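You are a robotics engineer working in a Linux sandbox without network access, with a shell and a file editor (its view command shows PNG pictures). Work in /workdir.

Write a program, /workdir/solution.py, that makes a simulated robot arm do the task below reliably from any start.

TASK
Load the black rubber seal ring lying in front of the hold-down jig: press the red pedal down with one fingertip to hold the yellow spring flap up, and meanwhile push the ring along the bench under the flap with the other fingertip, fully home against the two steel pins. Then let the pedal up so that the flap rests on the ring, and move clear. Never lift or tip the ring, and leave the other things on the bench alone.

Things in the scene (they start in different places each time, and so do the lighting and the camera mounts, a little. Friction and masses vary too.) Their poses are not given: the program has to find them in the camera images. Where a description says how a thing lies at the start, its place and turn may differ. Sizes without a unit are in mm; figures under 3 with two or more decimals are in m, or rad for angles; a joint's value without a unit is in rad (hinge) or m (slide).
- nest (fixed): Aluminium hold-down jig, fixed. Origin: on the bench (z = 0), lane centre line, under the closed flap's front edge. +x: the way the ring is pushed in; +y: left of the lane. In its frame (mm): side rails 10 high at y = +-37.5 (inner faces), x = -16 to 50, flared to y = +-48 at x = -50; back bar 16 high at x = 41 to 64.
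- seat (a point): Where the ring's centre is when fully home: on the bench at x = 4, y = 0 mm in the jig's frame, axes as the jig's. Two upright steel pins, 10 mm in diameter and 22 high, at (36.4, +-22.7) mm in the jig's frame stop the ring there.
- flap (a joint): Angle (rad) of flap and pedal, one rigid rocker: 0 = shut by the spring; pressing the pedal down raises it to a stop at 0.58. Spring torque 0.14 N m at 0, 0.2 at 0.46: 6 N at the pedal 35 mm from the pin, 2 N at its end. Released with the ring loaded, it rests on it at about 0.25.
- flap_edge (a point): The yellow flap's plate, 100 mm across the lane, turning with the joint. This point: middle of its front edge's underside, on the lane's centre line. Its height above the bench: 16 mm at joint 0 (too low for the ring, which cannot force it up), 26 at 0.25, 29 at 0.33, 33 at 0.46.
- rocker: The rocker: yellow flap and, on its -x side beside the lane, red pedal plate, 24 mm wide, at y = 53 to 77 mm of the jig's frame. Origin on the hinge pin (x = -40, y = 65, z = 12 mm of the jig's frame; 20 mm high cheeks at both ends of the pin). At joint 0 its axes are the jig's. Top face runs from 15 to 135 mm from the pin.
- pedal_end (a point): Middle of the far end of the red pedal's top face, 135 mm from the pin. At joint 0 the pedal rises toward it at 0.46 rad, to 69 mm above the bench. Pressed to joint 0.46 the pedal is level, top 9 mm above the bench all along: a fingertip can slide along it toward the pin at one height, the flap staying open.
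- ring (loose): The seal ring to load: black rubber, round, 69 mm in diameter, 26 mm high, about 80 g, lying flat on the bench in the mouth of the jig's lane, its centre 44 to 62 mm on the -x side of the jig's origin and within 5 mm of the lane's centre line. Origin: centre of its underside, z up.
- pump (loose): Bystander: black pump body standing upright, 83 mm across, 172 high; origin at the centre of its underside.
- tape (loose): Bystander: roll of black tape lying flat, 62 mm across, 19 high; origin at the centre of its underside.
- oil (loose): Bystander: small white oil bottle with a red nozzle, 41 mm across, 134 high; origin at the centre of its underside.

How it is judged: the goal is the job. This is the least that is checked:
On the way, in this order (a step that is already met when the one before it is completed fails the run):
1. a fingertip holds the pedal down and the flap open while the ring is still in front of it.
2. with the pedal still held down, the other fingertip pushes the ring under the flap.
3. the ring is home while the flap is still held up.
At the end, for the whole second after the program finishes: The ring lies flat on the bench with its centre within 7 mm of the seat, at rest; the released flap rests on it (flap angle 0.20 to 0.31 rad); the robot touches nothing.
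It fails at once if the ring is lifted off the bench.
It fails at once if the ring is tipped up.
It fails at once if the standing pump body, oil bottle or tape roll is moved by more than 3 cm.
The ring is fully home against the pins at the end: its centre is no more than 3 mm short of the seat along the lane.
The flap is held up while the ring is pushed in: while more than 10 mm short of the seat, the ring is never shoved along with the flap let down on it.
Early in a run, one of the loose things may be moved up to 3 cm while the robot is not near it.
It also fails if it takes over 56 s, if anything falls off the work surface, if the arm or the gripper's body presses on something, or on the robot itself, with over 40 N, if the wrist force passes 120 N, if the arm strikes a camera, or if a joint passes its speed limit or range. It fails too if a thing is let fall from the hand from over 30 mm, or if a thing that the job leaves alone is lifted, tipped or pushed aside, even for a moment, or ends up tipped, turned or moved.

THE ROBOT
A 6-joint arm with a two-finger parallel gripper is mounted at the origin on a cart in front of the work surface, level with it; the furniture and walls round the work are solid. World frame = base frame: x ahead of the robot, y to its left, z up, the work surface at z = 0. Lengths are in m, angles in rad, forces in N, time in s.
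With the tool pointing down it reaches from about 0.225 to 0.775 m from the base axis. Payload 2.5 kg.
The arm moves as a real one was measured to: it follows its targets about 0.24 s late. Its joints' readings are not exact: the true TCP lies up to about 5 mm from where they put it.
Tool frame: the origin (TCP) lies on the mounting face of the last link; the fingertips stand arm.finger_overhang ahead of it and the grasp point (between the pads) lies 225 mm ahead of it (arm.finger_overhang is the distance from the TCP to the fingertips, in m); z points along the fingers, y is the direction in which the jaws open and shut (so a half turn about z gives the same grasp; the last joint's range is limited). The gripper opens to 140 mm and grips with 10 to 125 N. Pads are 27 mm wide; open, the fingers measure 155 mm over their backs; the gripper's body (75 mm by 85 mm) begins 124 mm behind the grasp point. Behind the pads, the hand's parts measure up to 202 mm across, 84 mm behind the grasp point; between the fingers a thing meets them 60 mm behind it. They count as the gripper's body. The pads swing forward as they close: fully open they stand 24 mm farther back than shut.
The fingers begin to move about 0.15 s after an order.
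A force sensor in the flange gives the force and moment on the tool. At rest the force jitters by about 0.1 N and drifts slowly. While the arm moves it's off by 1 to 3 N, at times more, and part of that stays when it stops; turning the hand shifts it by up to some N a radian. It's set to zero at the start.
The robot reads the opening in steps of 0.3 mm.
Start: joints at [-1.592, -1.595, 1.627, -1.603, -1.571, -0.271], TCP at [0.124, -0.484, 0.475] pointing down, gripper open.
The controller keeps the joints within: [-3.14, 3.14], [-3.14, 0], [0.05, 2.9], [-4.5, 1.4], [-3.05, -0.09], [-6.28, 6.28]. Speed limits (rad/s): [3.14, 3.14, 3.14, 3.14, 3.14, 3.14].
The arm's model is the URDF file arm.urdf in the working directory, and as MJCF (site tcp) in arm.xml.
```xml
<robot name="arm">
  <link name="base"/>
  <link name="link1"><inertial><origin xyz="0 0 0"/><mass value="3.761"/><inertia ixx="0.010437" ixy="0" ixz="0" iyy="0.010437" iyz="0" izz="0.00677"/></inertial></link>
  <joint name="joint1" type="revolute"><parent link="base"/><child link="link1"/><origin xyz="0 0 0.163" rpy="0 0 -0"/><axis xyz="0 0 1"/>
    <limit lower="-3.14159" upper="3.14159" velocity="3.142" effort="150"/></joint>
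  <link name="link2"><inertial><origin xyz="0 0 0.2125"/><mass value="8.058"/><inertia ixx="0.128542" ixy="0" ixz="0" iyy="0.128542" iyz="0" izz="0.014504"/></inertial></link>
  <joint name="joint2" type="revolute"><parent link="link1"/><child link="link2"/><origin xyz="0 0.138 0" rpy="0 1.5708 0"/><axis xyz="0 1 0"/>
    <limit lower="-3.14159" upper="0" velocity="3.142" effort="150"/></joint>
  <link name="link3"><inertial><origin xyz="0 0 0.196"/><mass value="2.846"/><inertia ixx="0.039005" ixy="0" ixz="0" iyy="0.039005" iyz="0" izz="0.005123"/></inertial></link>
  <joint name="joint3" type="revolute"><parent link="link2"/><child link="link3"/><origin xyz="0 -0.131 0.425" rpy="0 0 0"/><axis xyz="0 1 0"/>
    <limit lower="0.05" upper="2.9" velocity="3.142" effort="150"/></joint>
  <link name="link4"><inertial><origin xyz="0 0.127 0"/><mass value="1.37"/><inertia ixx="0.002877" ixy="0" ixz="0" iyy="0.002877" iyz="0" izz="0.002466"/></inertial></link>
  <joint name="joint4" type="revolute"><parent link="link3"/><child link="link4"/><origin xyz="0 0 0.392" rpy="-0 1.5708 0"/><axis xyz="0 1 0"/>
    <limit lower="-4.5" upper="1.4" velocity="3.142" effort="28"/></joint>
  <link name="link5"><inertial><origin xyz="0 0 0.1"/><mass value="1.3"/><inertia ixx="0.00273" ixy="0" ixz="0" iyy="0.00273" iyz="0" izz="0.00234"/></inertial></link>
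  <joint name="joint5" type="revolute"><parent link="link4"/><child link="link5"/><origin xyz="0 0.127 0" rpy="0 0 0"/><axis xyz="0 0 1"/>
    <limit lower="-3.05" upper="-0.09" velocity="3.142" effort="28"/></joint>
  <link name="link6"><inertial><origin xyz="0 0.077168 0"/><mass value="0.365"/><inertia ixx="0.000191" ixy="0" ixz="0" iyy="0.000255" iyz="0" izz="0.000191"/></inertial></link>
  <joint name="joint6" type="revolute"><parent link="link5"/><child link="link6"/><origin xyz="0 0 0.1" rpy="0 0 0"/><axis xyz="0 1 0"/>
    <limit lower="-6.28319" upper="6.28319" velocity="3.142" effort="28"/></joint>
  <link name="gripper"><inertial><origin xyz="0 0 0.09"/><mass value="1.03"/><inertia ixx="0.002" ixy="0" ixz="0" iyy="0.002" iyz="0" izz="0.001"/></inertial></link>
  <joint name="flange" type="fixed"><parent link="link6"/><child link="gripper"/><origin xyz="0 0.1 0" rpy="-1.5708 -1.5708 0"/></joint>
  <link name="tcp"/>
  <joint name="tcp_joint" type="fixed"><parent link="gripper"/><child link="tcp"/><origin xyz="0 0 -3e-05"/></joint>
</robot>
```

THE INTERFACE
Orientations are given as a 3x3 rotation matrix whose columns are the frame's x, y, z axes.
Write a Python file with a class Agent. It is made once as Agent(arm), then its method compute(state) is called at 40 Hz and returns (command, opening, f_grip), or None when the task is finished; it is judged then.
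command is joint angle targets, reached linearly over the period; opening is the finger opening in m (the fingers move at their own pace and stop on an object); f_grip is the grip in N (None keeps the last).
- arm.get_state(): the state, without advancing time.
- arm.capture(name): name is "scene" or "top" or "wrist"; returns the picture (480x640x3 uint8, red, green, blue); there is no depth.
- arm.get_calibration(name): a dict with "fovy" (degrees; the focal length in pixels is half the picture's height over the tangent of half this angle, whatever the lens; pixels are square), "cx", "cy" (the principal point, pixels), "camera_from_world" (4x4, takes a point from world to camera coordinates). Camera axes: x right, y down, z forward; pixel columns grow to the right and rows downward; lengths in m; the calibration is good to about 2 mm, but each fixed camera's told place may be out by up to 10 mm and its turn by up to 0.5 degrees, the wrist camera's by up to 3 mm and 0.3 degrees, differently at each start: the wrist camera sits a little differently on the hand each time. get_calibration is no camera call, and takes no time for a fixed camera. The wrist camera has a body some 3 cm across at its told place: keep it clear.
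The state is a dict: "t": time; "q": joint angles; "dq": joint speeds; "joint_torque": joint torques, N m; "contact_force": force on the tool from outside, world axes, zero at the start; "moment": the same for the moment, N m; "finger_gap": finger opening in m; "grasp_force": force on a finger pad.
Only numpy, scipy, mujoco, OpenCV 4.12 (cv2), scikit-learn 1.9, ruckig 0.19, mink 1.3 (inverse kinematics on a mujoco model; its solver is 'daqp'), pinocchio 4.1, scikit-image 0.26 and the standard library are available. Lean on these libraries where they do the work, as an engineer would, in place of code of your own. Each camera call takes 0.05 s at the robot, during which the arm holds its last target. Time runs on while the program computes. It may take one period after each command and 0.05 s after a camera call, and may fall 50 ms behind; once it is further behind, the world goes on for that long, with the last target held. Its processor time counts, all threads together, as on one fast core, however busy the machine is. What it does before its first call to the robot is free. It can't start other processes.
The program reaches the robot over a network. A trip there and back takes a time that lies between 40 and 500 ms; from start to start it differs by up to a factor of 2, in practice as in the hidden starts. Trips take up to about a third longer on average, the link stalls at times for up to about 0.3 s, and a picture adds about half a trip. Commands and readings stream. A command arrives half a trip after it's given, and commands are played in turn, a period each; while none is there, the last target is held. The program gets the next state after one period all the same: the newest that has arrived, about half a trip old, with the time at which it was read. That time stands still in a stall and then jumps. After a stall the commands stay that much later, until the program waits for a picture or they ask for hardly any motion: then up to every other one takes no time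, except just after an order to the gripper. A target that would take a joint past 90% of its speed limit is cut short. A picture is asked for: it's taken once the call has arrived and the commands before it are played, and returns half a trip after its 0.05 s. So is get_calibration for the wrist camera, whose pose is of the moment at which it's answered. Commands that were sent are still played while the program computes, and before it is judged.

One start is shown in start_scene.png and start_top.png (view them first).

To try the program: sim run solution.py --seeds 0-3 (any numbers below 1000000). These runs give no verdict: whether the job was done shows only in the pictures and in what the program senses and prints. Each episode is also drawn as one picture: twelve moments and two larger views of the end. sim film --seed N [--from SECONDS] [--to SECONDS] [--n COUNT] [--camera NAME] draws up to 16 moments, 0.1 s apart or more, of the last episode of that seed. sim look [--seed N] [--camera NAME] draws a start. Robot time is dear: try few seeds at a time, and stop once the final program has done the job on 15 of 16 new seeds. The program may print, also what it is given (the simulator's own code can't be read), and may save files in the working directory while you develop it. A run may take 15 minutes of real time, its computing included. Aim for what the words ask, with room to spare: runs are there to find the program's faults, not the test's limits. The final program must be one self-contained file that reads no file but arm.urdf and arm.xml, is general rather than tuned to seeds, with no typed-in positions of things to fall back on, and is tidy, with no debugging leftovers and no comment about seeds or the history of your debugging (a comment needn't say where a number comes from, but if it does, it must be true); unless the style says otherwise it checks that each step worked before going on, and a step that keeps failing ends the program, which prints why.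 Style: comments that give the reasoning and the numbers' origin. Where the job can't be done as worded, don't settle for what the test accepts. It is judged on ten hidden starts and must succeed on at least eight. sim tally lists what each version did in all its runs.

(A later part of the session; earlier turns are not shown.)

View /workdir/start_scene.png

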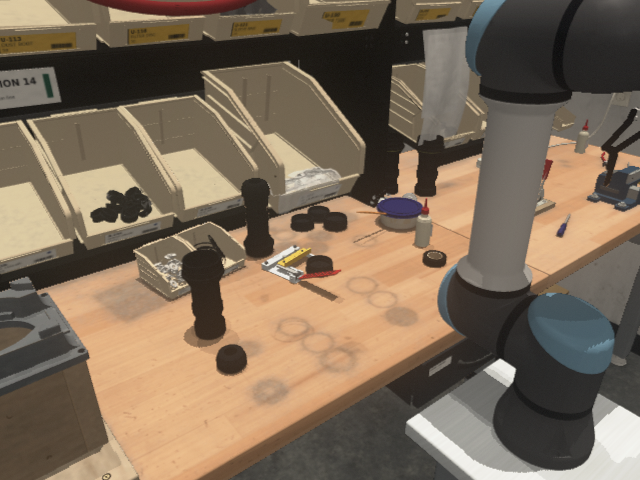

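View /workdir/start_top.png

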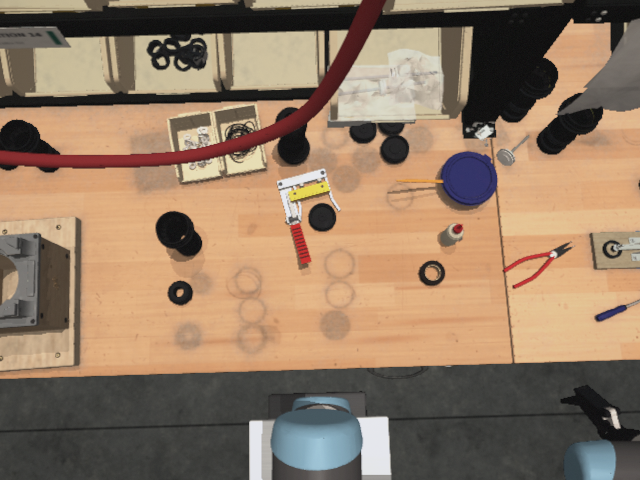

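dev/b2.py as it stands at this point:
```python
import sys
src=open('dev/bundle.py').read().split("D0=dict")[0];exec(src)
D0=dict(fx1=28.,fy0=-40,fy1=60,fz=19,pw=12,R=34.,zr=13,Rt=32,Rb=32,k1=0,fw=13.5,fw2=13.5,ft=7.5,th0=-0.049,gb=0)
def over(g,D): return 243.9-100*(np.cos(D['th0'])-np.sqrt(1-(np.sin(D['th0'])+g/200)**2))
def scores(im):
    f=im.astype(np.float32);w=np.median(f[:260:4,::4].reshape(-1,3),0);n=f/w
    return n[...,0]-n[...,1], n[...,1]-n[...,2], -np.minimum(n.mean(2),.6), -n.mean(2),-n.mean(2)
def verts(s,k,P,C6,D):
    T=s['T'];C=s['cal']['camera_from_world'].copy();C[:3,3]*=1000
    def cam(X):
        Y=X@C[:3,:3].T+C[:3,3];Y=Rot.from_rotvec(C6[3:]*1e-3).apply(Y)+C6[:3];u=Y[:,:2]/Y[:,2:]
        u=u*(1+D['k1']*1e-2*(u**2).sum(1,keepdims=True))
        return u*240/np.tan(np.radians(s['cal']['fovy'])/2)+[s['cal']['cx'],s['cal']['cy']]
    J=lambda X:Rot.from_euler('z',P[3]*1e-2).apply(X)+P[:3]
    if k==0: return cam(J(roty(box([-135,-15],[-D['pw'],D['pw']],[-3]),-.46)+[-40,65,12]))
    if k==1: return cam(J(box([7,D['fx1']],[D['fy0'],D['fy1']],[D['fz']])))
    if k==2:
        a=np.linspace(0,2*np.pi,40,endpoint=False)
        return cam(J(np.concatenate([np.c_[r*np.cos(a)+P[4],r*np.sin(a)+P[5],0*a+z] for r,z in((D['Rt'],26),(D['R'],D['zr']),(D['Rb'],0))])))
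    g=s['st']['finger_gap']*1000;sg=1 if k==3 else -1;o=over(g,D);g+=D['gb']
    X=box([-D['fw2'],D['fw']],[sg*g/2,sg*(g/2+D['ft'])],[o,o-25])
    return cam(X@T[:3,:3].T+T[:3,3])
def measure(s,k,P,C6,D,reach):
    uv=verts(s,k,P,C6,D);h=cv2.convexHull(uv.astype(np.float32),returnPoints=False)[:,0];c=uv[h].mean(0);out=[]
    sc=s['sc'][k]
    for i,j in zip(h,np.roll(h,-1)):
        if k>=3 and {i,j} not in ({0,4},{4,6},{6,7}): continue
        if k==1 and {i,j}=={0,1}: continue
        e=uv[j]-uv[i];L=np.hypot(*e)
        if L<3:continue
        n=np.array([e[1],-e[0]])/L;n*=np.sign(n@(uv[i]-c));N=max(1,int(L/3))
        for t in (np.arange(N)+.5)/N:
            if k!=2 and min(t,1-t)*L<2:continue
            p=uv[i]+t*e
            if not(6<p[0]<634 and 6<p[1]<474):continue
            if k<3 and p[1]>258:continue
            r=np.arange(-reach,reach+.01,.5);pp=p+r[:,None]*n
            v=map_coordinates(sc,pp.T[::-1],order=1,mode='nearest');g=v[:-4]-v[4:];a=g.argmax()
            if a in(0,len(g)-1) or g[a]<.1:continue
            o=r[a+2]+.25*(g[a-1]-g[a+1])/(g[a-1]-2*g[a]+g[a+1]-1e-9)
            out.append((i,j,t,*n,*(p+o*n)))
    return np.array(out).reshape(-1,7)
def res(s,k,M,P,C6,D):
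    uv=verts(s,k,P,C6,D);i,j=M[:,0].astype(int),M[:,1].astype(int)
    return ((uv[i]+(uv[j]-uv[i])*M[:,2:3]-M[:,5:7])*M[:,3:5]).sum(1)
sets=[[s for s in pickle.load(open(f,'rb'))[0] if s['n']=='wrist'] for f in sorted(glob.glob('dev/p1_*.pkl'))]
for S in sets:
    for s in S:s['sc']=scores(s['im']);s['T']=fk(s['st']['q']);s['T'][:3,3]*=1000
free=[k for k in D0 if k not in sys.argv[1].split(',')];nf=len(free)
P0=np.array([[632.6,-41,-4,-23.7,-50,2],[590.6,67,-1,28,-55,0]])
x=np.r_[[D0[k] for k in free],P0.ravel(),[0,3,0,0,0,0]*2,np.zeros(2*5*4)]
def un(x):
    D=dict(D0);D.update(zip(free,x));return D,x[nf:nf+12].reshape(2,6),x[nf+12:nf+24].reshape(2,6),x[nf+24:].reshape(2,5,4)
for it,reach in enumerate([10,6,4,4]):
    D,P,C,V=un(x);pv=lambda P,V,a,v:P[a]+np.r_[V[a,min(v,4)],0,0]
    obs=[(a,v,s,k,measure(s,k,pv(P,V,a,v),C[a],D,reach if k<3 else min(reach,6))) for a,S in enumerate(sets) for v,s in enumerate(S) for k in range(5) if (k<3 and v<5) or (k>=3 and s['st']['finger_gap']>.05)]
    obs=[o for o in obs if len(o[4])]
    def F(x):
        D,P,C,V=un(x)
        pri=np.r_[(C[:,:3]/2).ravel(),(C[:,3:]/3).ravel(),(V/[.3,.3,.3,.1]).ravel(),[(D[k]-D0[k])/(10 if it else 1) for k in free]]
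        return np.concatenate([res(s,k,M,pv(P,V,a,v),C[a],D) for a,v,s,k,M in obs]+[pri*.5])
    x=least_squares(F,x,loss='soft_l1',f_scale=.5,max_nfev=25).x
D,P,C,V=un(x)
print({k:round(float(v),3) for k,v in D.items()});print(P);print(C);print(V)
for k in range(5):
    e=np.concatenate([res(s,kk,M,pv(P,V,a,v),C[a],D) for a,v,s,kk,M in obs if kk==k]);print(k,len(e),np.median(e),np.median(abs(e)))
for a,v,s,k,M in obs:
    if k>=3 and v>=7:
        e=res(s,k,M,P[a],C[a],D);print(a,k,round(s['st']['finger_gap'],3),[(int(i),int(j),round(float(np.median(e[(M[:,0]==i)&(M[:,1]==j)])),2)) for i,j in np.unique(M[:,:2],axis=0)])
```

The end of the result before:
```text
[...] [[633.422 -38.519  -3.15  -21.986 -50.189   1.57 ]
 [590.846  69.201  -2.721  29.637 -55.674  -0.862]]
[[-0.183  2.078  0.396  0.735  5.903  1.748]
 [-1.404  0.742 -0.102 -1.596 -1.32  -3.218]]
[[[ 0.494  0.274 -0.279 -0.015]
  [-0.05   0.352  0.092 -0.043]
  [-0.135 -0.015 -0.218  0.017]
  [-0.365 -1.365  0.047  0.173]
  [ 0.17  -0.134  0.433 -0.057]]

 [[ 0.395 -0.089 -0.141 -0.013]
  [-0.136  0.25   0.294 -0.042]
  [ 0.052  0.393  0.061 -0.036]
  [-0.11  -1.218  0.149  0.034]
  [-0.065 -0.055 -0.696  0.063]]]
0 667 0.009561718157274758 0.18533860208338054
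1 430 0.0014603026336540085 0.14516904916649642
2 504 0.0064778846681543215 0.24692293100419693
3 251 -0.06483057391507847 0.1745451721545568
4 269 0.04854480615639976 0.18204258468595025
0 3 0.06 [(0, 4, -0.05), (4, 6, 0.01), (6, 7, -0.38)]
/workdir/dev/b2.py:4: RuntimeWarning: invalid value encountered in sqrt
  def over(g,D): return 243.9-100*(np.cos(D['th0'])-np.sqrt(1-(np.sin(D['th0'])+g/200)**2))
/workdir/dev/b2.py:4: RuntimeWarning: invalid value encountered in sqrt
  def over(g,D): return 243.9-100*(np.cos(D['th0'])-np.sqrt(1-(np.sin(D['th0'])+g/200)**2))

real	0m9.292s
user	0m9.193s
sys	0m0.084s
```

```bash
cd /workdir; cat > solution.py <<'E'
"""Load the seal ring into the hold-down jig.

The hand points down with its jaws part open.  The left fingertip presses the pedal level and
slides along it, while the right one, at the same height, pushes the ring down the lane.  The hand
is turned so that the left finger trails, and so is still clear of the hinge when the ring is home.

The top camera finds the jig roughly.  Everything exact comes from the wrist camera, which is
first registered on the fingertips: the jig is then measured relative to the fingers themselves,
and the errors of the joint readings and of the camera mount largely drop out.

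Lengths are in m and angles in rad.  Dimensions are the task's unless a comment says otherwise.
"""
import cv2
import mink
import mujoco
import numpy as np
from scipy.ndimage import map_coordinates
from scipy.optimize import least_squares

MM = 1e-3
PERIOD = 0.025

# The jig, in its own frame.
HINGE = np.array([-40, 65, 12]) * MM
LEVEL = 0.46                        # rocker angle at which the pedal is level
PEDAL_RIGHT_EDGE = 53 * MM
SEAT_X = 4 * MM
RING_RADIUS = 34.5 * MM
# The flap's top face when shut (x range, y range, height) and the ring's profile as (radius,
# height) pairs were fitted to wrist pictures taken from several sides.
FLAP_X, FLAP_Y, FLAP_Z = (7 * MM, 29.2 * MM), (-40.3 * MM, 59.7 * MM), 22.5 * MM
RING_PROFILE = np.array([(32.3, 26), (34.1, 13), (33.8, 0)]) * MM

# The fingers.  The pad's thickness is half of (155 - 140) mm.  A 100 mm link that starts 0.05 rad
# inward gives the stated 24 mm of swing over the stroke and matches the wrist pictures.
PAD_WIDTH, PAD_THICKNESS = 27 * MM, 7.5 * MM
LINK, LINK_SHUT = 100 * MM, -0.05
FULL_OPENING, GRIP = 140 * MM, 100.0

# The plan.
TRAVEL_Z = 190 * MM     # fingertip height for the first look: above the 172 mm pump body
HOVER_Z = 85 * MM       # above the raised pedal's end at 69 mm
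PUSH_Z = 10.5 * MM      # just above the level pedal's 9 mm, so that it is not driven into the bench
PEDAL_Y = 68 * MM       # the turned pad bears on its rear end, which this puts near the pedal's middle
PEDAL_X_MIN = -147 * MM  # keeps that rear end on the raised pedal, which stops at x = -162 mm
TRAIL = 50 * MM         # with the ring home, leaves the left pad 27 mm short of the hinge pin
STANDOFF = 6 * MM       # room behind the ring when the pushing finger goes down or up
STROKE = 35 * MM        # a disc pushed at one point veers off over about its radius: then aim anew
FLAP_OPEN = 0.35        # the flap's edge then clears the ring by over 3 mm
FLAP_RESTING = (0.20, 0.31)
SEAT_FORCE = 5.0        # rise that tells of the pins: above the force sensor's 1 to 3 N of error
FORCE_LIMIT = 35.0      # far more than the pedal and the ring need, far below the wrist's 120 N
DEADLINE = 48.0         # leaves time to move clear within the 56 s

EDGE_INSET = 0.5        # px by which edges in the pictures lie inside the true outline (fitted)
FINGER_ROW = 255        # the fingers hide nothing above this row of the wrist picture


class Failure(Exception):
    """A step did not work; the message says why."""


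# ---------------------------------------------------------------------------------- geometry

def heading(angle):
    return np.array([np.cos(angle), np.sin(angle)])


def to_world(jig, points):
    """Points of the jig's frame in the world; jig is (x, y, z, yaw)."""
    c, s = heading(jig[3])
    return np.asarray(points) @ np.array([[c, s, 0], [-s, c, 0], [0, 0, 1]]) + jig[:3]


def swing(points, angle):
    """Turn points, given from the hinge pin, as the rocker turns; the result is in the jig's frame."""
    c, s = heading(angle)
    return points @ np.array([[c, 0, s], [0, 1, 0], [-s, 0, c]]) + HINGE


def rectangle(xs, ys, z):
    return np.array([(xs[0], ys[0], z), (xs[0], ys[1], z), (xs[1], ys[1], z), (xs[1], ys[0], z)])


def pedal_corners(angle):
    return swing(rectangle((-135 * MM, -15 * MM), (-12 * MM, 12 * MM), -3 * MM), angle - LEVEL)


def flap_corners(angle):
    return swing(rectangle(FLAP_X, FLAP_Y, FLAP_Z) - HINGE, angle)


def circle(centre, radius, z, count=48):
    rim = radius * heading(np.linspace(0, 2 * np.pi, count, endpoint=False)).T + centre
    return np.c_[rim, np.full(count, z)]


def ring_points(centre):
    return np.vstack([circle(centre, radius, z) for radius, z in RING_PROFILE])


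def pad_setback(opening):
    """How much farther back the fingertips stand than when shut."""
    sine = np.sin(LINK_SHUT) + opening / (2 * LINK)
    return LINK * (np.cos(LINK_SHUT) - np.sqrt(1 - sine ** 2))


def straddle(contact, aim, z):
    """The hand (x, y, z, yaw, opening), in the jig's frame, with its left fingertip over the pedal
    and its right one at `contact`, ready to push in the direction `aim`."""
    left = np.array([max(contact[0] - TRAIL, PEDAL_X_MIN), PEDAL_Y])
    span = left - contact
    across = np.sqrt(span @ span - (PAD_WIDTH / 2) ** 2)
    yaw = np.arctan2(span[1], span[0]) - np.arctan2(across, -PAD_WIDTH / 2)
    # The ring meets the pad's narrow face where that is square to it, or else the nearer corner.
    outward = np.clip(RING_RADIUS * (yaw - aim), -PAD_THICKNESS / 2, PAD_THICKNESS / 2)
    pitch = across - outward
    middle = left - pitch / 2 * heading(yaw + np.pi / 2)
    return np.r_[middle, z, yaw, pitch - PAD_THICKNESS]


def behind(ring, aim, advance, z=PUSH_Z):
    """The hand that has pushed the ring on by `advance`; if that is negative, it stands off."""
    return straddle(ring + (advance - RING_RADIUS) * heading(aim), aim, z)


def aim_at_lane(ring):
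    """The push direction that brings the ring onto the centre line before the rails narrow."""
    return np.clip(np.arctan2(-ring[1], max(-25 * MM - ring[0], STROKE)), -0.5, 0.5)


# ------------------------------------------------------------------------------------ vision

class View:
    """A picture with its camera, and maps of how red, yellow and dark each pixel is."""

    def __init__(self, picture, lens, camera_from_world):
        self.focal = picture.shape[0] / 2 / np.tan(np.radians(lens["fovy"]) / 2)
        self.centre = np.array([lens["cx"], lens["cy"]])
        self.rotation, self.offset = camera_from_world[:3, :3], camera_from_world[:3, 3]
        # Dividing by the bench's colour takes out the lighting: wood, lit or shaded, is then grey.
        bench = np.median(picture[120:280:4, 120:520:4].reshape(-1, 3), axis=0)
        r, g, b = cv2.split(picture.astype(np.float32) / np.maximum(bench, 1).astype(np.float32))
        self.red, self.yellow = r - g, g - b
        self.dark = 1 - (r + g + b) / 3
        # Shadows are about 0.4 dark; cutting off there keeps their borders from passing as edges.
        self.black = np.maximum(self.dark, 0.4)

    def project(self, points):
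        local = points @ self.rotation.T + self.offset
        return self.focal * local[..., :2] / local[..., 2:] + self.centre

    def back_project(self, pixel, z):
        ray = np.r_[(pixel - self.centre) / self.focal, 1] @ self.rotation
        origin = -self.offset @ self.rotation
        return origin + ray * (z - origin[2]) / ray[2]


def sample(channel, pixels):
    return map_coordinates(channel, [pixels[..., 1], pixels[..., 0]], order=1, mode="nearest")


class Outline:
    """The outline of a convex part in one view.

    corners(params) gives the part's corners in the world, channel is high on the part, and
    usable(i, j) tells whether the side between two corners is a clean edge.
    """

    def __init__(self, view, channel, corners, usable=lambda i, j: True, last_row=FINGER_ROW):
        self.view, self.channel, self.corners = view, channel, corners
        self.usable, self.last_row = usable, last_row

    def measure(self, params, reach):
        """Find the edge within `reach` px of points spaced along the predicted outline."""
        pixels = self.view.project(self.corners(params))
        hull = cv2.convexHull(pixels.astype(np.float32), returnPoints=False)[:, 0]
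        spots = []
        for i, j in zip(hull, np.roll(hull, -1)):
            if self.usable(i, j):
                count = max(1, int(np.linalg.norm(pixels[j] - pixels[i]) / 3))
                spots += [(i, j, (k + 0.5) / count) for k in range(count)]
        spots = np.array(spots).reshape(-1, 3)
        first, second, share = spots[:, 0].astype(int), spots[:, 1].astype(int), spots[:, 2:]
        side = pixels[second] - pixels[first]
        points = pixels[first] + share * side
        normals = side[:, ::-1] * [1, -1] / np.linalg.norm(side, axis=1, keepdims=True)

        # The edge is the steepest drop on the way out, refined by a parabola through its peak.
        steps = np.arange(-reach - 1, reach + 1.1, 0.5)
        profile = sample(self.channel, points[:, None] + steps[:, None] * normals[:, None])
        drop = profile[:, :-4] - profile[:, 4:]
        peak = drop[:, 1:-1].argmax(axis=1) + 1
        before, top, after = (drop[np.arange(len(peak)), peak + k] for k in (-1, 0, 1))
        shift = steps[peak + 2] + 0.25 * (before - after) / np.minimum(before - 2 * top + after, -1e-6)
        keep = ((top > 0.08) & (top >= before) & (top >= after) & (points[:, 1] < self.last_row)
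                & (points > 4).all(axis=1) & (points[:, 0] < self.channel.shape[1] - 4))
        self.first, self.second, self.share = first[keep], second[keep], share[keep]
        self.normals = normals[keep]
        self.edges = (points + (shift + EDGE_INSET)[:, None] * normals)[keep]

    def misfit(self, params):
        pixels = self.view.project(self.corners(params))
        points = (1 - self.share) * pixels[self.first] + self.share * pixels[self.second]
        return ((points - self.edges) * self.normals).sum(axis=1)


def fit(what, outlines, guess, spread, reaches, least):
    """Fit params to the outlines, searching ever closer.  `spread` is how far each may be from
    its guess.  Fails unless each outline ends with `least` points within a pixel of the model."""
    params = guess = np.array(guess, float)

    def residuals(p):
        return np.concatenate([o.misfit(p) for o in outlines] + [(p - guess) / spread])

    for reach in reaches:
        for outline in outlines:
            outline.measure(params, reach)
        params = least_squares(residuals, params, x_scale=spread, loss="cauchy",
                               f_scale=reach / 6, max_nfev=15).x
    if any((np.abs(o.misfit(params)) < 1).sum() < least for o in outlines):
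        raise Failure(f"cannot make out {what} in the picture")
    return params


def fit_jig(view, jig, angle, spread, reaches=(8, 5, 3), least=15, last_row=FINGER_ROW):
    """Refine the jig's pose and the rocker's angle on the outlines of the pedal and the flap."""
    pedal = Outline(view, view.red, lambda p: to_world(p[:4], pedal_corners(p[4])), last_row=last_row)
    # The flap's front edge has an upright lip whose look changes with the light: leave it out.
    flap = Outline(view, view.yellow, lambda p: to_world(p[:4], flap_corners(p[4])),
                   lambda i, j: {i, j} != {0, 1}, last_row)
    params = fit("the jig", [pedal, flap], np.r_[jig, angle], np.array(spread), reaches, least)
    return params[:4], params[4]


def search_jig(view):
    """Find the shut jig anywhere in a view: a yellow patch with a red strip where the pedal goes."""
    def spread_over(corners):
        along, across = np.meshgrid(np.linspace(0.1, 0.9, 9), np.linspace(0.1, 0.9, 9))
        return (corners[0] + along.reshape(-1, 1) * (corners[1] - corners[0])
                + across.reshape(-1, 1) * (corners[3] - corners[0]))

    flap, pedal = spread_over(flap_corners(0)), spread_over(pedal_corners(0))
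    mask = (cv2.blur(view.yellow, (3, 3)) > 0.25).astype(np.uint8)
    _, _, stats, centroids = cv2.connectedComponentsWithStats(mask)
    best, best_score = None, 0.15       # bare wood scores about 0
    for label in 1 + np.argsort(-stats[1:, cv2.CC_STAT_AREA])[:8]:
        middle = view.back_project(centroids[label], FLAP_Z)
        for yaw in np.radians(np.arange(-180, 180, 2)):
            jig = np.r_[middle - to_world([0, 0, 0, yaw], flap.mean(axis=0)), yaw]
            colours = [sample(channel, view.project(to_world(jig, points))).mean()
                       for channel, points in ((view.yellow, flap), (view.red, pedal))]
            score = np.sqrt(np.prod(np.maximum(colours, 0)))
            if score > best_score:
                best, best_score = jig, score
    if best is None:
        raise Failure("no yellow flap with a red pedal is to be seen")
    return best


def search_ring(view, jig):
    """Find the black disc in front of the flap, allowing for its having been moved by 3 cm."""
    grid = np.mgrid[-100:-29:2, -40:41:2, 0:1].reshape(3, -1).T * MM

    def darkness(radius):
        rim = circle(np.zeros(2), radius, RING_PROFILE[1, 1], 24)
        return sample(view.black, view.project(to_world(jig, grid[:, None] + rim))).mean(axis=1)

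    return grid[np.argmax(darkness(RING_RADIUS - 3 * MM) - darkness(RING_RADIUS + 4 * MM)), :2]


def fit_ring(view, jig, guess):
    """The ring's centre in the jig's frame, from the part of it that the flap leaves in sight."""
    in_sight = ring_points(guess)[:, 0] < -10 * MM
    rim = Outline(view, view.black, lambda p: to_world(jig, ring_points(p)),
                  lambda i, j: in_sight[i] and in_sight[j])
    return fit("the ring", [rim], guess, np.full(2, 20 * MM), (12, 6, 3), least=8)


# ------------------------------------------------------------------------------------- robot

class Agent:
    """The job is written as a generator that yields once per control period."""

    def __init__(self, arm):
        self.arm = arm
        self.configuration = mink.Configuration(mujoco.MjModel.from_xml_path("arm.xml"))
        self.task = mink.FrameTask("tcp", "site", position_cost=1.0, orientation_cost=1.0)
        self.state = self.q = None
        self.opening = FULL_OPENING
        self.hand = None                # (x, y, z, yaw, opening) of the fingertips' midpoint, world
        self.jig = self.ring = None
        self.lens = self.camera_from_tool = None
        self.script = self.run()

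    def compute(self, state):
        self.state = state
        try:
            next(self.script)
        except StopIteration:
            return None
        return self.q, self.opening, GRIP

    # ---- kinematics and motion

    def tool_pose(self, q):
        self.configuration.update(q)
        return self.configuration.get_transform_frame_to_world("tcp", "site").as_matrix()

    def overhang(self, opening):
        return self.arm.finger_overhang - pad_setback(opening)

    def joints_for(self, hand):
        c, s = heading(hand[3])
        rotation = mink.SO3.from_matrix(np.array([[c, s, 0], [s, -c, 0], [0, 0, -1]]))
        tcp = hand[:3] + [0, 0, self.overhang(hand[4])]
        self.task.set_target(mink.SE3.from_rotation_and_translation(rotation, tcp))
        self.configuration.update(self.q)
        for _ in range(60):
            step = mink.solve_ik(self.configuration, [self.task], 1.0, "daqp", damping=1e-6)
            size = np.abs(step).max()
            self.configuration.integrate_inplace(step * 0.3 / max(size, 0.3), 1.0)
            if size < 1e-5:
                break
        if np.linalg.norm(self.task.compute_error(self.configuration)) > 1e-3:
            raise Failure("the jig is out of the arm's reach")
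        return self.configuration.q.copy()

    def placed(self, hand):
        """A hand pose of the jig's frame in the world."""
        return np.r_[to_world(self.jig, hand[:3]), hand[3] + self.jig[3], hand[4]]

    @staticmethod
    def ramp(duration):
        """Minimum-jerk progress from 0 to 1, one value per period."""
        u = np.linspace(0, 1, int(np.ceil(duration / PERIOD)) + 1)[1:]
        return u ** 3 * (10 - 15 * u + 6 * u ** 2)

    def swing_to(self, hand):
        """A long move in joint space, at under half the joints' speed limit."""
        start, goal = self.q, self.joints_for(hand)
        for share in self.ramp(max(1.0, np.abs(goal - start).max() / 0.7)):
            self.q = start + share * (goal - start)
            yield
        self.hand = hand

    def move(self, hand, speed, guarded=True):
        """A straight move of the fingertips at the given mean speed."""
        start = self.hand
        change = hand - start
        # A turn counts for the way that the fingers' knuckles, up to 0.1 m out, travel.
        distance = max(np.linalg.norm(change[:3]), 0.1 * abs(change[3]), abs(change[4]))
        for share in self.ramp(max(0.3, distance / speed)):
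            if guarded:
                self.check_limits()
            self.hand = start + share * change
            self.q, self.opening = self.joints_for(self.hand), self.hand[4]
            yield

    def check_limits(self):
        if np.linalg.norm(self.state["contact_force"]) > FORCE_LIMIT:
            raise Failure("the hand has run into something")
        if self.state["t"] > DEADLINE:
            raise Failure("time has run out")

    def settle(self):
        """Wait until the readings, however late, show the arm and the fingers at their targets.
        Against a stop the arm stays a little short of them, so standing still near them will do."""
        for _ in range(int(2.5 / PERIOD)):
            yield
            if (np.abs(self.state["q"] - self.q).max() < 0.004
                    and np.abs(self.state["dq"]).max() < 0.004
                    and abs(self.state["finger_gap"] - self.opening) < 1.5 * MM):
                return

    # ---- looking

    def wrist_view(self):
        picture = self.arm.capture("wrist")
        self.state = self.arm.get_state()
        return View(picture, self.lens, self.camera_from_tool @ np.linalg.inv(self.tool_pose(self.state["q"])))

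    def look(self, measure):
        """Come to rest and measure something in a wrist picture; a bad picture is taken again."""
        yield from self.settle()
        try:
            return measure(self.wrist_view())
        except Failure:
            yield
            return measure(self.wrist_view())

    def register_camera(self, view):
        """Correct the wrist camera's place on the hand so that the fingertips appear where they are."""
        tool, opening = self.tool_pose(self.state["q"]), self.state["finger_gap"]
        tip = self.overhang(opening)

        def pad(side):
            ys = side * opening / 2, side * (opening / 2 + PAD_THICKNESS)
            xs = PAD_WIDTH / 2, -PAD_WIDTH / 2
            corners = np.vstack([rectangle(xs, ys, tip), rectangle(xs, ys, tip - 25 * MM)])
            # Seen against the bench: the tip's front and inner edges and the pad's outer front edge.
            return Outline(view, view.dark, lambda p: (corners + p) @ tool[:3, :3].T + tool[:3, 3],
                           lambda i, j: {i, j} in ({0, 1}, {0, 3}, {1, 5}, {3, 7}), last_row=np.inf)

        shift = fit("the fingertips", [pad(1), pad(-1)], np.zeros(3), np.full(3, 3 * MM), (8, 5, 3), least=10)
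        correction = self.camera_from_tool[:3, :3] @ shift
        self.camera_from_tool[:3, 3] += correction
        view.offset += correction

    def survey(self, view):
        """From high up, with the whole jig in sight: its full pose, height included, and the ring."""
        self.register_camera(view)
        self.jig, _ = fit_jig(view, search_jig(view), 0, (0.01, 0.01, 0.005, 0.05, 1e-4), least=30)
        self.ring = fit_ring(view, self.jig, search_ring(view, self.jig))

    def track(self, angle, ring=None):
        """Update the jig and the ring from close by, given the rocker's expected angle and, once
        the ring has been pushed, its expected place.  Returns the angle seen."""
        def measure(view):
            # The height is held, or it would trade off against the rocker's angle.
            jig, seen = fit_jig(view, self.jig, angle, (0.002, 0.002, 1e-5, 0.002, 0.2 if angle else 1e-4),
                                least=8)
            self.ring = fit_ring(view, jig, search_ring(view, jig) if ring is None else ring)
            self.jig = jig
            return seen

        return (yield from self.look(measure))

    # ---- the job

    def find_jig(self):
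        self.q = np.array(self.state["q"])
        self.lens = self.arm.get_calibration("wrist")
        self.camera_from_tool = self.lens["camera_from_world"] @ self.tool_pose(self.q)
        top = self.arm.get_calibration("top")
        self.jig = search_jig(View(self.arm.capture("top"), top, top["camera_from_world"]))
        # The camera is 74 mm ahead of the hand's axis: from here the jig fills the picture above
        # the fingers.
        yield from self.swing_to(self.placed(np.array([-160 * MM, 45 * MM, TRAVEL_Z, 0, FULL_OPENING])))
        yield from self.look(self.survey)

    def press_pedal(self):
        """Look again from just above, where the ring will no longer be moved, then go down."""
        def start(z):
            return self.placed(behind(self.ring, aim_at_lane(self.ring), -STANDOFF, z))

        yield from self.move(start(HOVER_Z), 0.08)
        yield from self.track(0)
        if self.ring[1] + RING_RADIUS > PEDAL_RIGHT_EDGE:
            raise Failure("the ring lies in the pedal's way")
        yield from self.move(start(HOVER_Z), 0.03)
        yield from self.move(start(PUSH_Z), 0.035)
        yield from self.check_flap_open(self.ring)

    def check_flap_open(self, ring):
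        angle = yield from self.track(LEVEL - 0.02, ring)
        if angle < FLAP_OPEN:
            raise Failure(f"the pedal holds the flap at only {angle:.2f} rad")

    def push_along_lane(self):
        """Push in strokes, aiming each anew, until one more stroke takes the ring home."""
        for _ in range(5):
            left_to_go = SEAT_X - self.ring[0]
            if left_to_go < STROKE:
                return
            aim, advance = aim_at_lane(self.ring), min(STROKE, left_to_go - 28 * MM)
            yield from self.move(self.placed(behind(self.ring, aim, -2 * MM)), 0.02)
            yield from self.move(self.placed(behind(self.ring, aim, advance)), 0.025)
            yield from self.check_flap_open(self.ring + advance * heading(aim))
        raise Failure("the ring does not follow the finger along the lane")

    def push_force(self):
        """The force against the push, at rest, averaged over the sensor's jitter."""
        yield from self.settle()
        readings = []
        for _ in range(4):
            readings.append(-self.state["contact_force"][:2] @ heading(self.jig[3]))
            yield
        return np.mean(readings)

    def push_home(self):
        """Push to just short of the seat, then on in small steps until the pins push back.  Steps,
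        unlike a steady creep, cannot overshoot however late the readings come."""
        seat = np.array([SEAT_X, 0])
        aim = np.arctan2(*(seat - self.ring)[::-1])
        yield from self.move(self.placed(behind(self.ring, aim, -2 * MM)), 0.02)
        yield from self.move(self.placed(behind(seat, aim, -2.5 * MM)), 0.02)
        sliding = yield from self.push_force()
        for advance in np.arange(-0.5, 4.6, 1.0) * MM:
            yield from self.move(self.placed(behind(seat, aim, advance)), 0.004)
            if (yield from self.push_force()) > sliding + SEAT_FORCE:
                break
        yield from self.move(self.placed(behind(seat, aim, -STANDOFF)), 0.015)
        yield from self.check_flap_open(seat)

    def seat_ring(self):
        for _ in range(3):
            yield from self.push_home()
            if self.ring[0] > SEAT_X - 1.5 * MM:
                return
        raise Failure(f"the ring stays {(SEAT_X - self.ring[0]) / MM:.1f} mm short of the seat")

    def move_clear(self):
        """Rise slowly while the pedal follows the finger, so that the flap is set down gently."""
        for z, speed in ((30 * MM, 0.015), (HOVER_Z + 15 * MM, 0.07)):
            rise = self.jig[2] + z - self.hand[2]
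            if rise > 0:
                yield from self.move(self.hand + [0, 0, rise, 0, 0], speed, guarded=False)

    def back_off(self):
        """Leave the ring before rising, or the finger's friction would lift it."""
        yield from self.move(self.hand - np.r_[STANDOFF * heading(self.jig[3]), 0, 0, 0], 0.015, guarded=False)

    def check_result(self):
        angle = yield from self.track(np.mean(FLAP_RESTING), self.ring)
        short = SEAT_X - self.ring[0]
        if short > 3 * MM or not FLAP_RESTING[0] < angle < FLAP_RESTING[1]:
            raise Failure(f"after release the ring is {short / MM:.1f} mm short, the flap at {angle:.2f} rad")
        print(f"Loaded: ring {short / MM:.1f} mm short of the seat, flap resting at {angle:.2f} rad.")

    def run(self):
        try:
            yield from self.find_jig()
            yield from self.press_pedal()
            yield from self.push_along_lane()
            yield from self.seat_ring()
            yield from self.move_clear()
            yield from self.check_result()
        except Failure as failure:
            print(f"Stopped: {failure}.")
            if self.hand is not None and self.hand[2] < self.jig[2] + HOVER_Z / 2:
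                yield from self.back_off()
                yield from self.move_clear()
            yield from self.settle()
E
cat > dev/wrap.py <<'E'

import pickle, time
np.set_printoptions(precision=2,suppress=True,linewidth=160)
_A=Agent
_fit=fit
def fit(what,outlines,guess,spread,reaches,least):
    try:
        p=_fit(what,outlines,guess,spread,reaches,least)
    except Failure:
        print('  FITFAIL',what,[len(o.edges) for o in outlines]);raise
    print('  fit',what,p*1000,[(len(o.edges),int((abs(o.misfit(p))<1).sum())) for o in outlines]);return p
class Agent(_A):
    def __init__(s,arm):
        super().__init__(arm);s.log=[];s.shots=[]
        class P:
            finger_overhang=arm.finger_overhang
            def get_state(_):return arm.get_state()
            def get_calibration(_,n):
                c=arm.get_calibration(n);s.shots.append((n+'cal',c));return c
            def capture(_,n):
                im=arm.capture(n);st=arm.get_state();s.shots.append((n,im,st));print('pic',n,round(s.state['t'],2),round(st['t'],2),'F',st['contact_force']);return im
        s.arm=P()
    def push_force(s):
        f=yield from super().push_force();print('  force',round(s.state['t'],2),round(f,2),s.state['contact_force'],'gap',round((s.state['finger_gap']-s.opening)*1000,1));return f
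    def compute(s,st):
        r=super().compute(st)
        s.log.append((st,s.q,s.hand,s.jig))
        if r is None:
            n='dev/r_%d.pkl'%int(abs(s.shots[1][1]['camera_from_world'][0,3])*1e7);print(n);pickle.dump((s.shots,s.log),open(n,'wb'))
        return r
E
cat > dev/t0.py <<'E'
import sys;sys.path.insert(0,'.')
from solution import *
import pickle,glob,time
np.set_printoptions(precision=1,suppress=True)
for f in sorted(glob.glob('dev/p1_*.pkl')):
    S=pickle.load(open(f,'rb'))[0]
    v=lambda s:View(s['im'],s['cal'],s['cal']['camera_from_world'].copy())
    t=time.time();print('top',search_jig(v(S[0]))*1000,time.time()-t)
    class Arm: finger_overhang=.2439
    a=Agent(Arm());a.state=S[-1]['st'];a.camera_from_tool=S[-1]['cal']['camera_from_world']@a.tool_pose(a.state['q']);c0=a.camera_from_tool.copy()
    a.register_camera(v(S[-1]));dc=(a.camera_from_tool-c0)[:3,3];print('cam',dc*1000)
    for s in S[2:6]:
        w=v(s);w.offset+=dc;t=time.time();j0=search_jig(w);j,_=fit_jig(w,j0,0,(0.01, 0.01, 0.005, 0.05, 1e-4));r0=search_ring(w,j);print(j0*1000,j*1000,r0*1000,fit_ring(w,j,r0)*1000,time.time()-t)
c=S[0]['cal']
for p in ['start_top.png']+[f'pics/look_{i}.png' for i in range(1,7)]:
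    w=View(cv2.imread(p)[:,:,::-1].copy(),c,c['camera_from_world']);j=search_jig(w)
    print(j*1000,sample(w.yellow,w.project(to_world(j,flap_corners(0).mean(0)[None]))),sample(cv2.blur(w.red,(3,3)),w.project(to_world(j,pedal_corners(0).mean(0)[None])))*10,sample(w.yellow,w.project(to_world(j,flap_corners(0).mean(0)[None])))*10)
for r in ([-.053,0],[-.062,.005],[-.092,0],[-.08,-.025],[.004,0]):
    r=np.array(r);print(behind(r,aim_at_lane(r),-.006)*1000)
E
python3 dev/t0.py
```

```text
top [ 635.4  -43.    -0.  -244.3] 0.029600143432617188
cam [1.2 2.3 0.8]
[ 631.3  -39.1    0.  -209.4] [ 634.4  -39.5   -2.1 -220.8] [-50.   2.] [-50.1   1.4] 0.0332493782043457
Traceback (most recent call last):
  File "/workdir/dev/t0.py", line 13, in <module>
    w=v(s);w.offset+=dc;t=time.time();j0=search_jig(w);j,_=fit_jig(w,j0,0,(0.01, 0.01, 0.005, 0.05, 1e-4));r0=search_ring(w,j);print(j0*1000,j*1000,r0*1000,fit_ring(w,j,r0)*1000,time.time()-t)
                                                           ~~~~~~~^^^^^^^^^^^^^^^^^^^^^^^^^^^^^^^^^^^^^^^^
  File "/workdir/solution.py", line 232, in fit_jig
    params = fit("the jig", [pedal, flap], np.r_[jig, angle], np.array(spread), reaches, least)
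  File "/workdir/solution.py", line 222, in fit
    raise Failure(f"cannot make out {what} in the picture")
solution.Failure: cannot make out the jig in the picture
```

```bash
cd /workdir; sed -i 's/for s in S\[2:6\]:/for s in (S[2],S[4]):/' dev/t0.py; python3 dev/t0.py
```

```text
top [ 635.4  -43.    -0.  -244.3] 0.029593706130981445
cam [1.2 2.3 0.8]
[ 631.3  -39.1    0.  -209.4] [ 634.4  -39.5   -2.1 -220.8] [-50.   2.] [-50.1   1.4] 0.0334317684173584
[ 630.6  -36.9    0.  -209.4] [ 633.7  -38.7   -1.4 -220.5] [-50.   0.] [-50.1   1.8] 0.035614728927612305
top [579.1  75.   -0.  279.3] 0.024401187896728516
cam [-1.6  1.8 -0.1]
[588.9  67.5   0.  314.2] [591.6  69.9  -3.1 298.6] [-56.   0.] [-56.   -0.7] 0.032831668853759766
[587.9  69.2   0.  314.2] [591.   70.4  -3.1 298.3] [-56.   0.] [-55.6  -0.8] 0.03432178497314453
[642.    0.3  -0.  279.3] [0.6] [4.1] [6.1]
[579.   75.   -0.  279.3] [0.6] [5.6] [6.1]
[ 606.8  -42.1   -0.  -244.3] [0.5] [4.1] [5.2]
[619.2 -45.1  -0.   34.9] [0.6] [4.4] [5.5]
[ 621.5  -35.3   -0.  -209.4] [0.6] [5.] [5.7]
[ 619.2    3.6   -0.  -104.7] [0.6] [4.7] [6.2]
[ 619.   -41.5   -0.  -139.6] [0.6] [3.6] [5.9]
[-125.4   32.6   10.5  473.4   72.1]
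[-131.4   37.8   10.5  475.9   60.5]
[-146.5   34.2   10.5   14.7   60.2]
[-138.3   10.3   10.5  149.   109.3]
[-68.4  32.6  10.5 473.4  72.1]
```

```bash
cd /workdir; cat solution.py dev/wrap.py > dev/w.py; sim run dev/w.py --seeds 1-2
```

```text
seed 1: ran (22.85 s, 0.06 s of it while the program computed)
  peaks (forces smoothed over 0.04 s; joint_speed as a share of its limit): {'wrist_N': 11.85, 'joint_speed': 0.4}
  printed:
    pic top 0.0 0.21 F [-0.11  0.01 -0.06]
    pic wrist 2.93 3.12 F [1.07 8.1  0.01]
      fit the fingertips [-1.75 -1.6  -0.33] [(31, 26), (36, 28)]
      fit the jig [592.32  71.18  -1.91 299.28  -0.  ] [(92, 91), (52, 52)]
      fit the ring [-55.72  -0.51] [(52, 52)]
    pic wrist 5.28 5.44 F [-1.01  9.94  0.79]
      fit the jig [591.5   70.29  -1.91 298.89  -0.  ] [(78, 77), (65, 65)]
      fit the ring [-55.39  -0.47] [(52, 52)]
    pic wrist 8.3 8.47 F [-2.66  8.94  2.68]
      fit the jig [592.11  70.89  -1.91 301.54 456.43] [(84, 84), (107, 107)]
      fit the ring [-56.48  -0.51] [(78, 77)]
    pic wrist 10.62 10.8 F [-4.97  8.62  3.52]
      fit the jig [592.76  70.3   -1.91 301.02 455.26] [(42, 35), (98, 96)]
      fit the ring [-26.96  -1.12] [(30, 28)]
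      force 13.12 4.7 [-7.19  7.92  5.76] gap 0.0
      force 14.05 5.13 [-7.69  8.1   5.88] gap 0.1
      force 14.7 5.29 [-7.81  8.09  6.15] gap 0.1
      force 15.39 5.68 [-8.39  7.59  6.34] gap 0.1
      force 15.82 5.42 [-8.35  8.04  5.96] gap 0.1
      force 16.57 6.54 [-9.37  7.41  6.92] gap 0.2
      force 16.98 6.4 [-9.    7.45  7.02] gap 0.2
    pic wrist 18.18 18.39 F [ 3.54 10.9   4.05]
      fit the jig [593.33  69.95  -1.91 301.14 449.11] [(10, 8), (89, 84)]
      fit the ring [ 4.61 -0.66] [(10, 10)]
    pic wrist 21.34 21.52 F [-0.99  9.71 -0.24]
      fit the jig [592.79  69.29  -1.91 301.4  236.5 ] [(30, 30), (61, 61)]
      fit the ring [ 5.68 -1.01] [(17, 17)]
    Loaded: ring -1.7 mm short of the seat, flap resting at 0.24 rad.
    dev/r_147955.pkl
seed 2: ran (20.63 s, 0.06 s of it while the program computed)
  peaks (forces smoothed over 0.04 s; joint_speed as a share of its limit): {'wrist_N': 40.17, 'joint_speed': 0.4}
  printed:
    pic top 0.0 0.19 F [ 0.3  -0.02 -0.09]
    pic wrist 2.81 2.98 F [0.09 1.6  0.15]
      fit the fingertips [-2.36  1.16  0.35] [(31, 25), (35, 26)]
      fit the jig [ 634.35  -39.87   -3.17 -221.64   -0.  ] [(81, 81), (51, 51)]
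      fit the ring [-50.16   1.29] [(50, 49)]
    pic wrist 5.12 5.28 F [-0.91  2.51  0.57]
      fit the jig [ 633.36  -40.03   -3.17 -221.1     0.  ] [(73, 73), (64, 63)]
      fit the ring [-50.03   1.6 ] [(52, 50)]
    pic wrist 8.13 8.31 F [-2.26  2.97  2.54]
      fit the jig [ 634.59  -39.72   -3.17 -218.03  492.55] [(69, 64), (105, 105)]
      fit the ring [-51.75   1.73] [(75, 73)]
    pic wrist 10.28 10.53 F [-4.89  3.28  3.28]
      fit the jig [ 633.76  -40.17   -3.17 -217.4   470.83] [(40, 33), (97, 83)]
      fit the ring [-25.26   1.93] [(29, 22)]
      force 12.76 18.33 [-17.98   5.76  17.54] gap 0.1
      force 15.86 26.81 [-26.11   7.11  24.31] gap -0.0
    Stopped: the hand has run into something.
    dev/r_200760.pkl
seed 1 drawn, picture: /workdir/pics/film_6_1.png
seed 2 drawn, picture: /workdir/pics/film_6_2.png
2 run
```

View /workdir/pics/film_6_2.png

```bash
cd /workdir; cat > dev/plot.py <<'E'
import sys;sys.path.insert(0,'.')
from solution import *
import pickle
import matplotlib;matplotlib.use('Agg');import matplotlib.pyplot as plt
class Arm: finger_overhang=.2439
a=Agent(Arm());fs=sys.argv[1:]
fig,ax=plt.subplots(3,len(fs),figsize=(9*len(fs),12),squeeze=False);rows=[]
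for k,f in enumerate(fs):
    S,L=pickle.load(open(f,'rb'));L=[l for l in L if l[2] is not None];jig=L[0][3] if 0 else [l[3] for l in L if l[2][2]>.08][len(L)//8]
    R=to_world([0,0,0,jig[3]],np.eye(3)).T
    t=np.array([l[0]['t'] for l in L]);F=np.array([l[0]['contact_force'] for l in L])@R
    P=np.array([a.tool_pose(l[0]['q'])[:3,3]-[0,0,a.overhang(l[0]['finger_gap'])] for l in L]);P=(P-jig[:3])@R*1000
    H=(np.array([l[2][:3] for l in L])-jig[:3])@R*1000
    ax[0,k].plot(t,F);ax[0,k].legend('xyz');ax[1,k].plot(t,P[:,0],t,H[:,0]);ax[2,k].plot(t,P[:,2],t,H[:,2]);ax[2,k].set_ylim(5,20)
    for x in ax[:,k]:x.grid()
    I=[s[1][:320,80:560,::-1] for s in S if s[0]=='wrist'];I=(I+[I[0]*0]*8)[:8];rows+= [np.hstack(I[:4]),np.hstack(I[4:])]
plt.tight_layout();plt.savefig('plot.png');cv2.imwrite('z.png',np.vstack(rows))
E
python3 dev/plot.py dev/r_147955.pkl dev/r_200760.pkl
```

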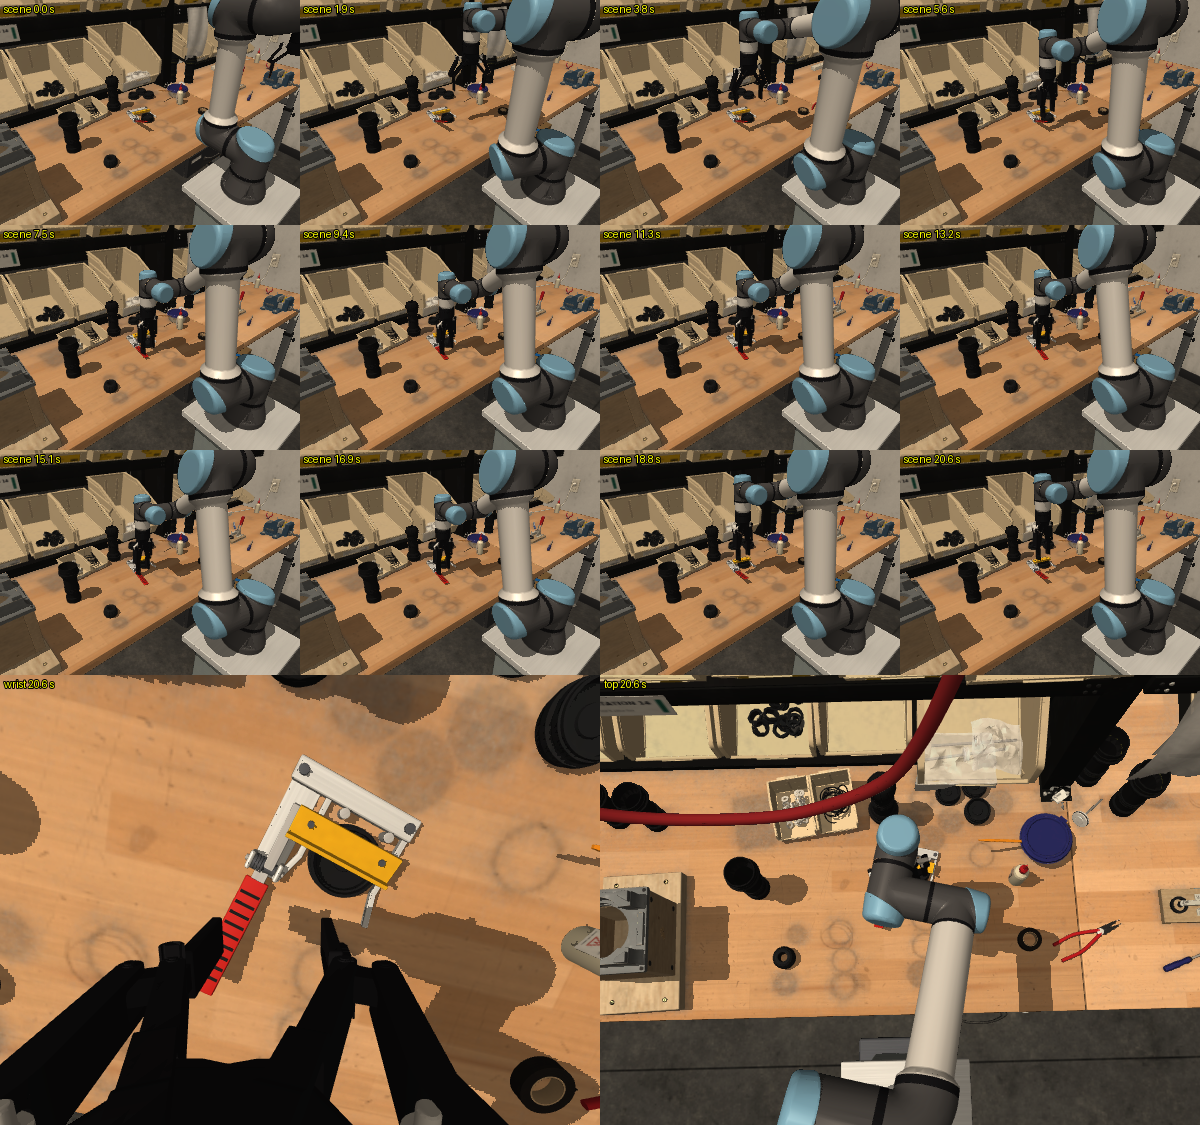

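```text
Traceback (most recent call last):
  File "/workdir/dev/plot.py", line 4, in <module>
    import matplotlib;matplotlib.use('Agg');import matplotlib.pyplot as plt
    ^^^^^^^^^^^^^^^^^
ModuleNotFoundError: No module named 'matplotlib'
```

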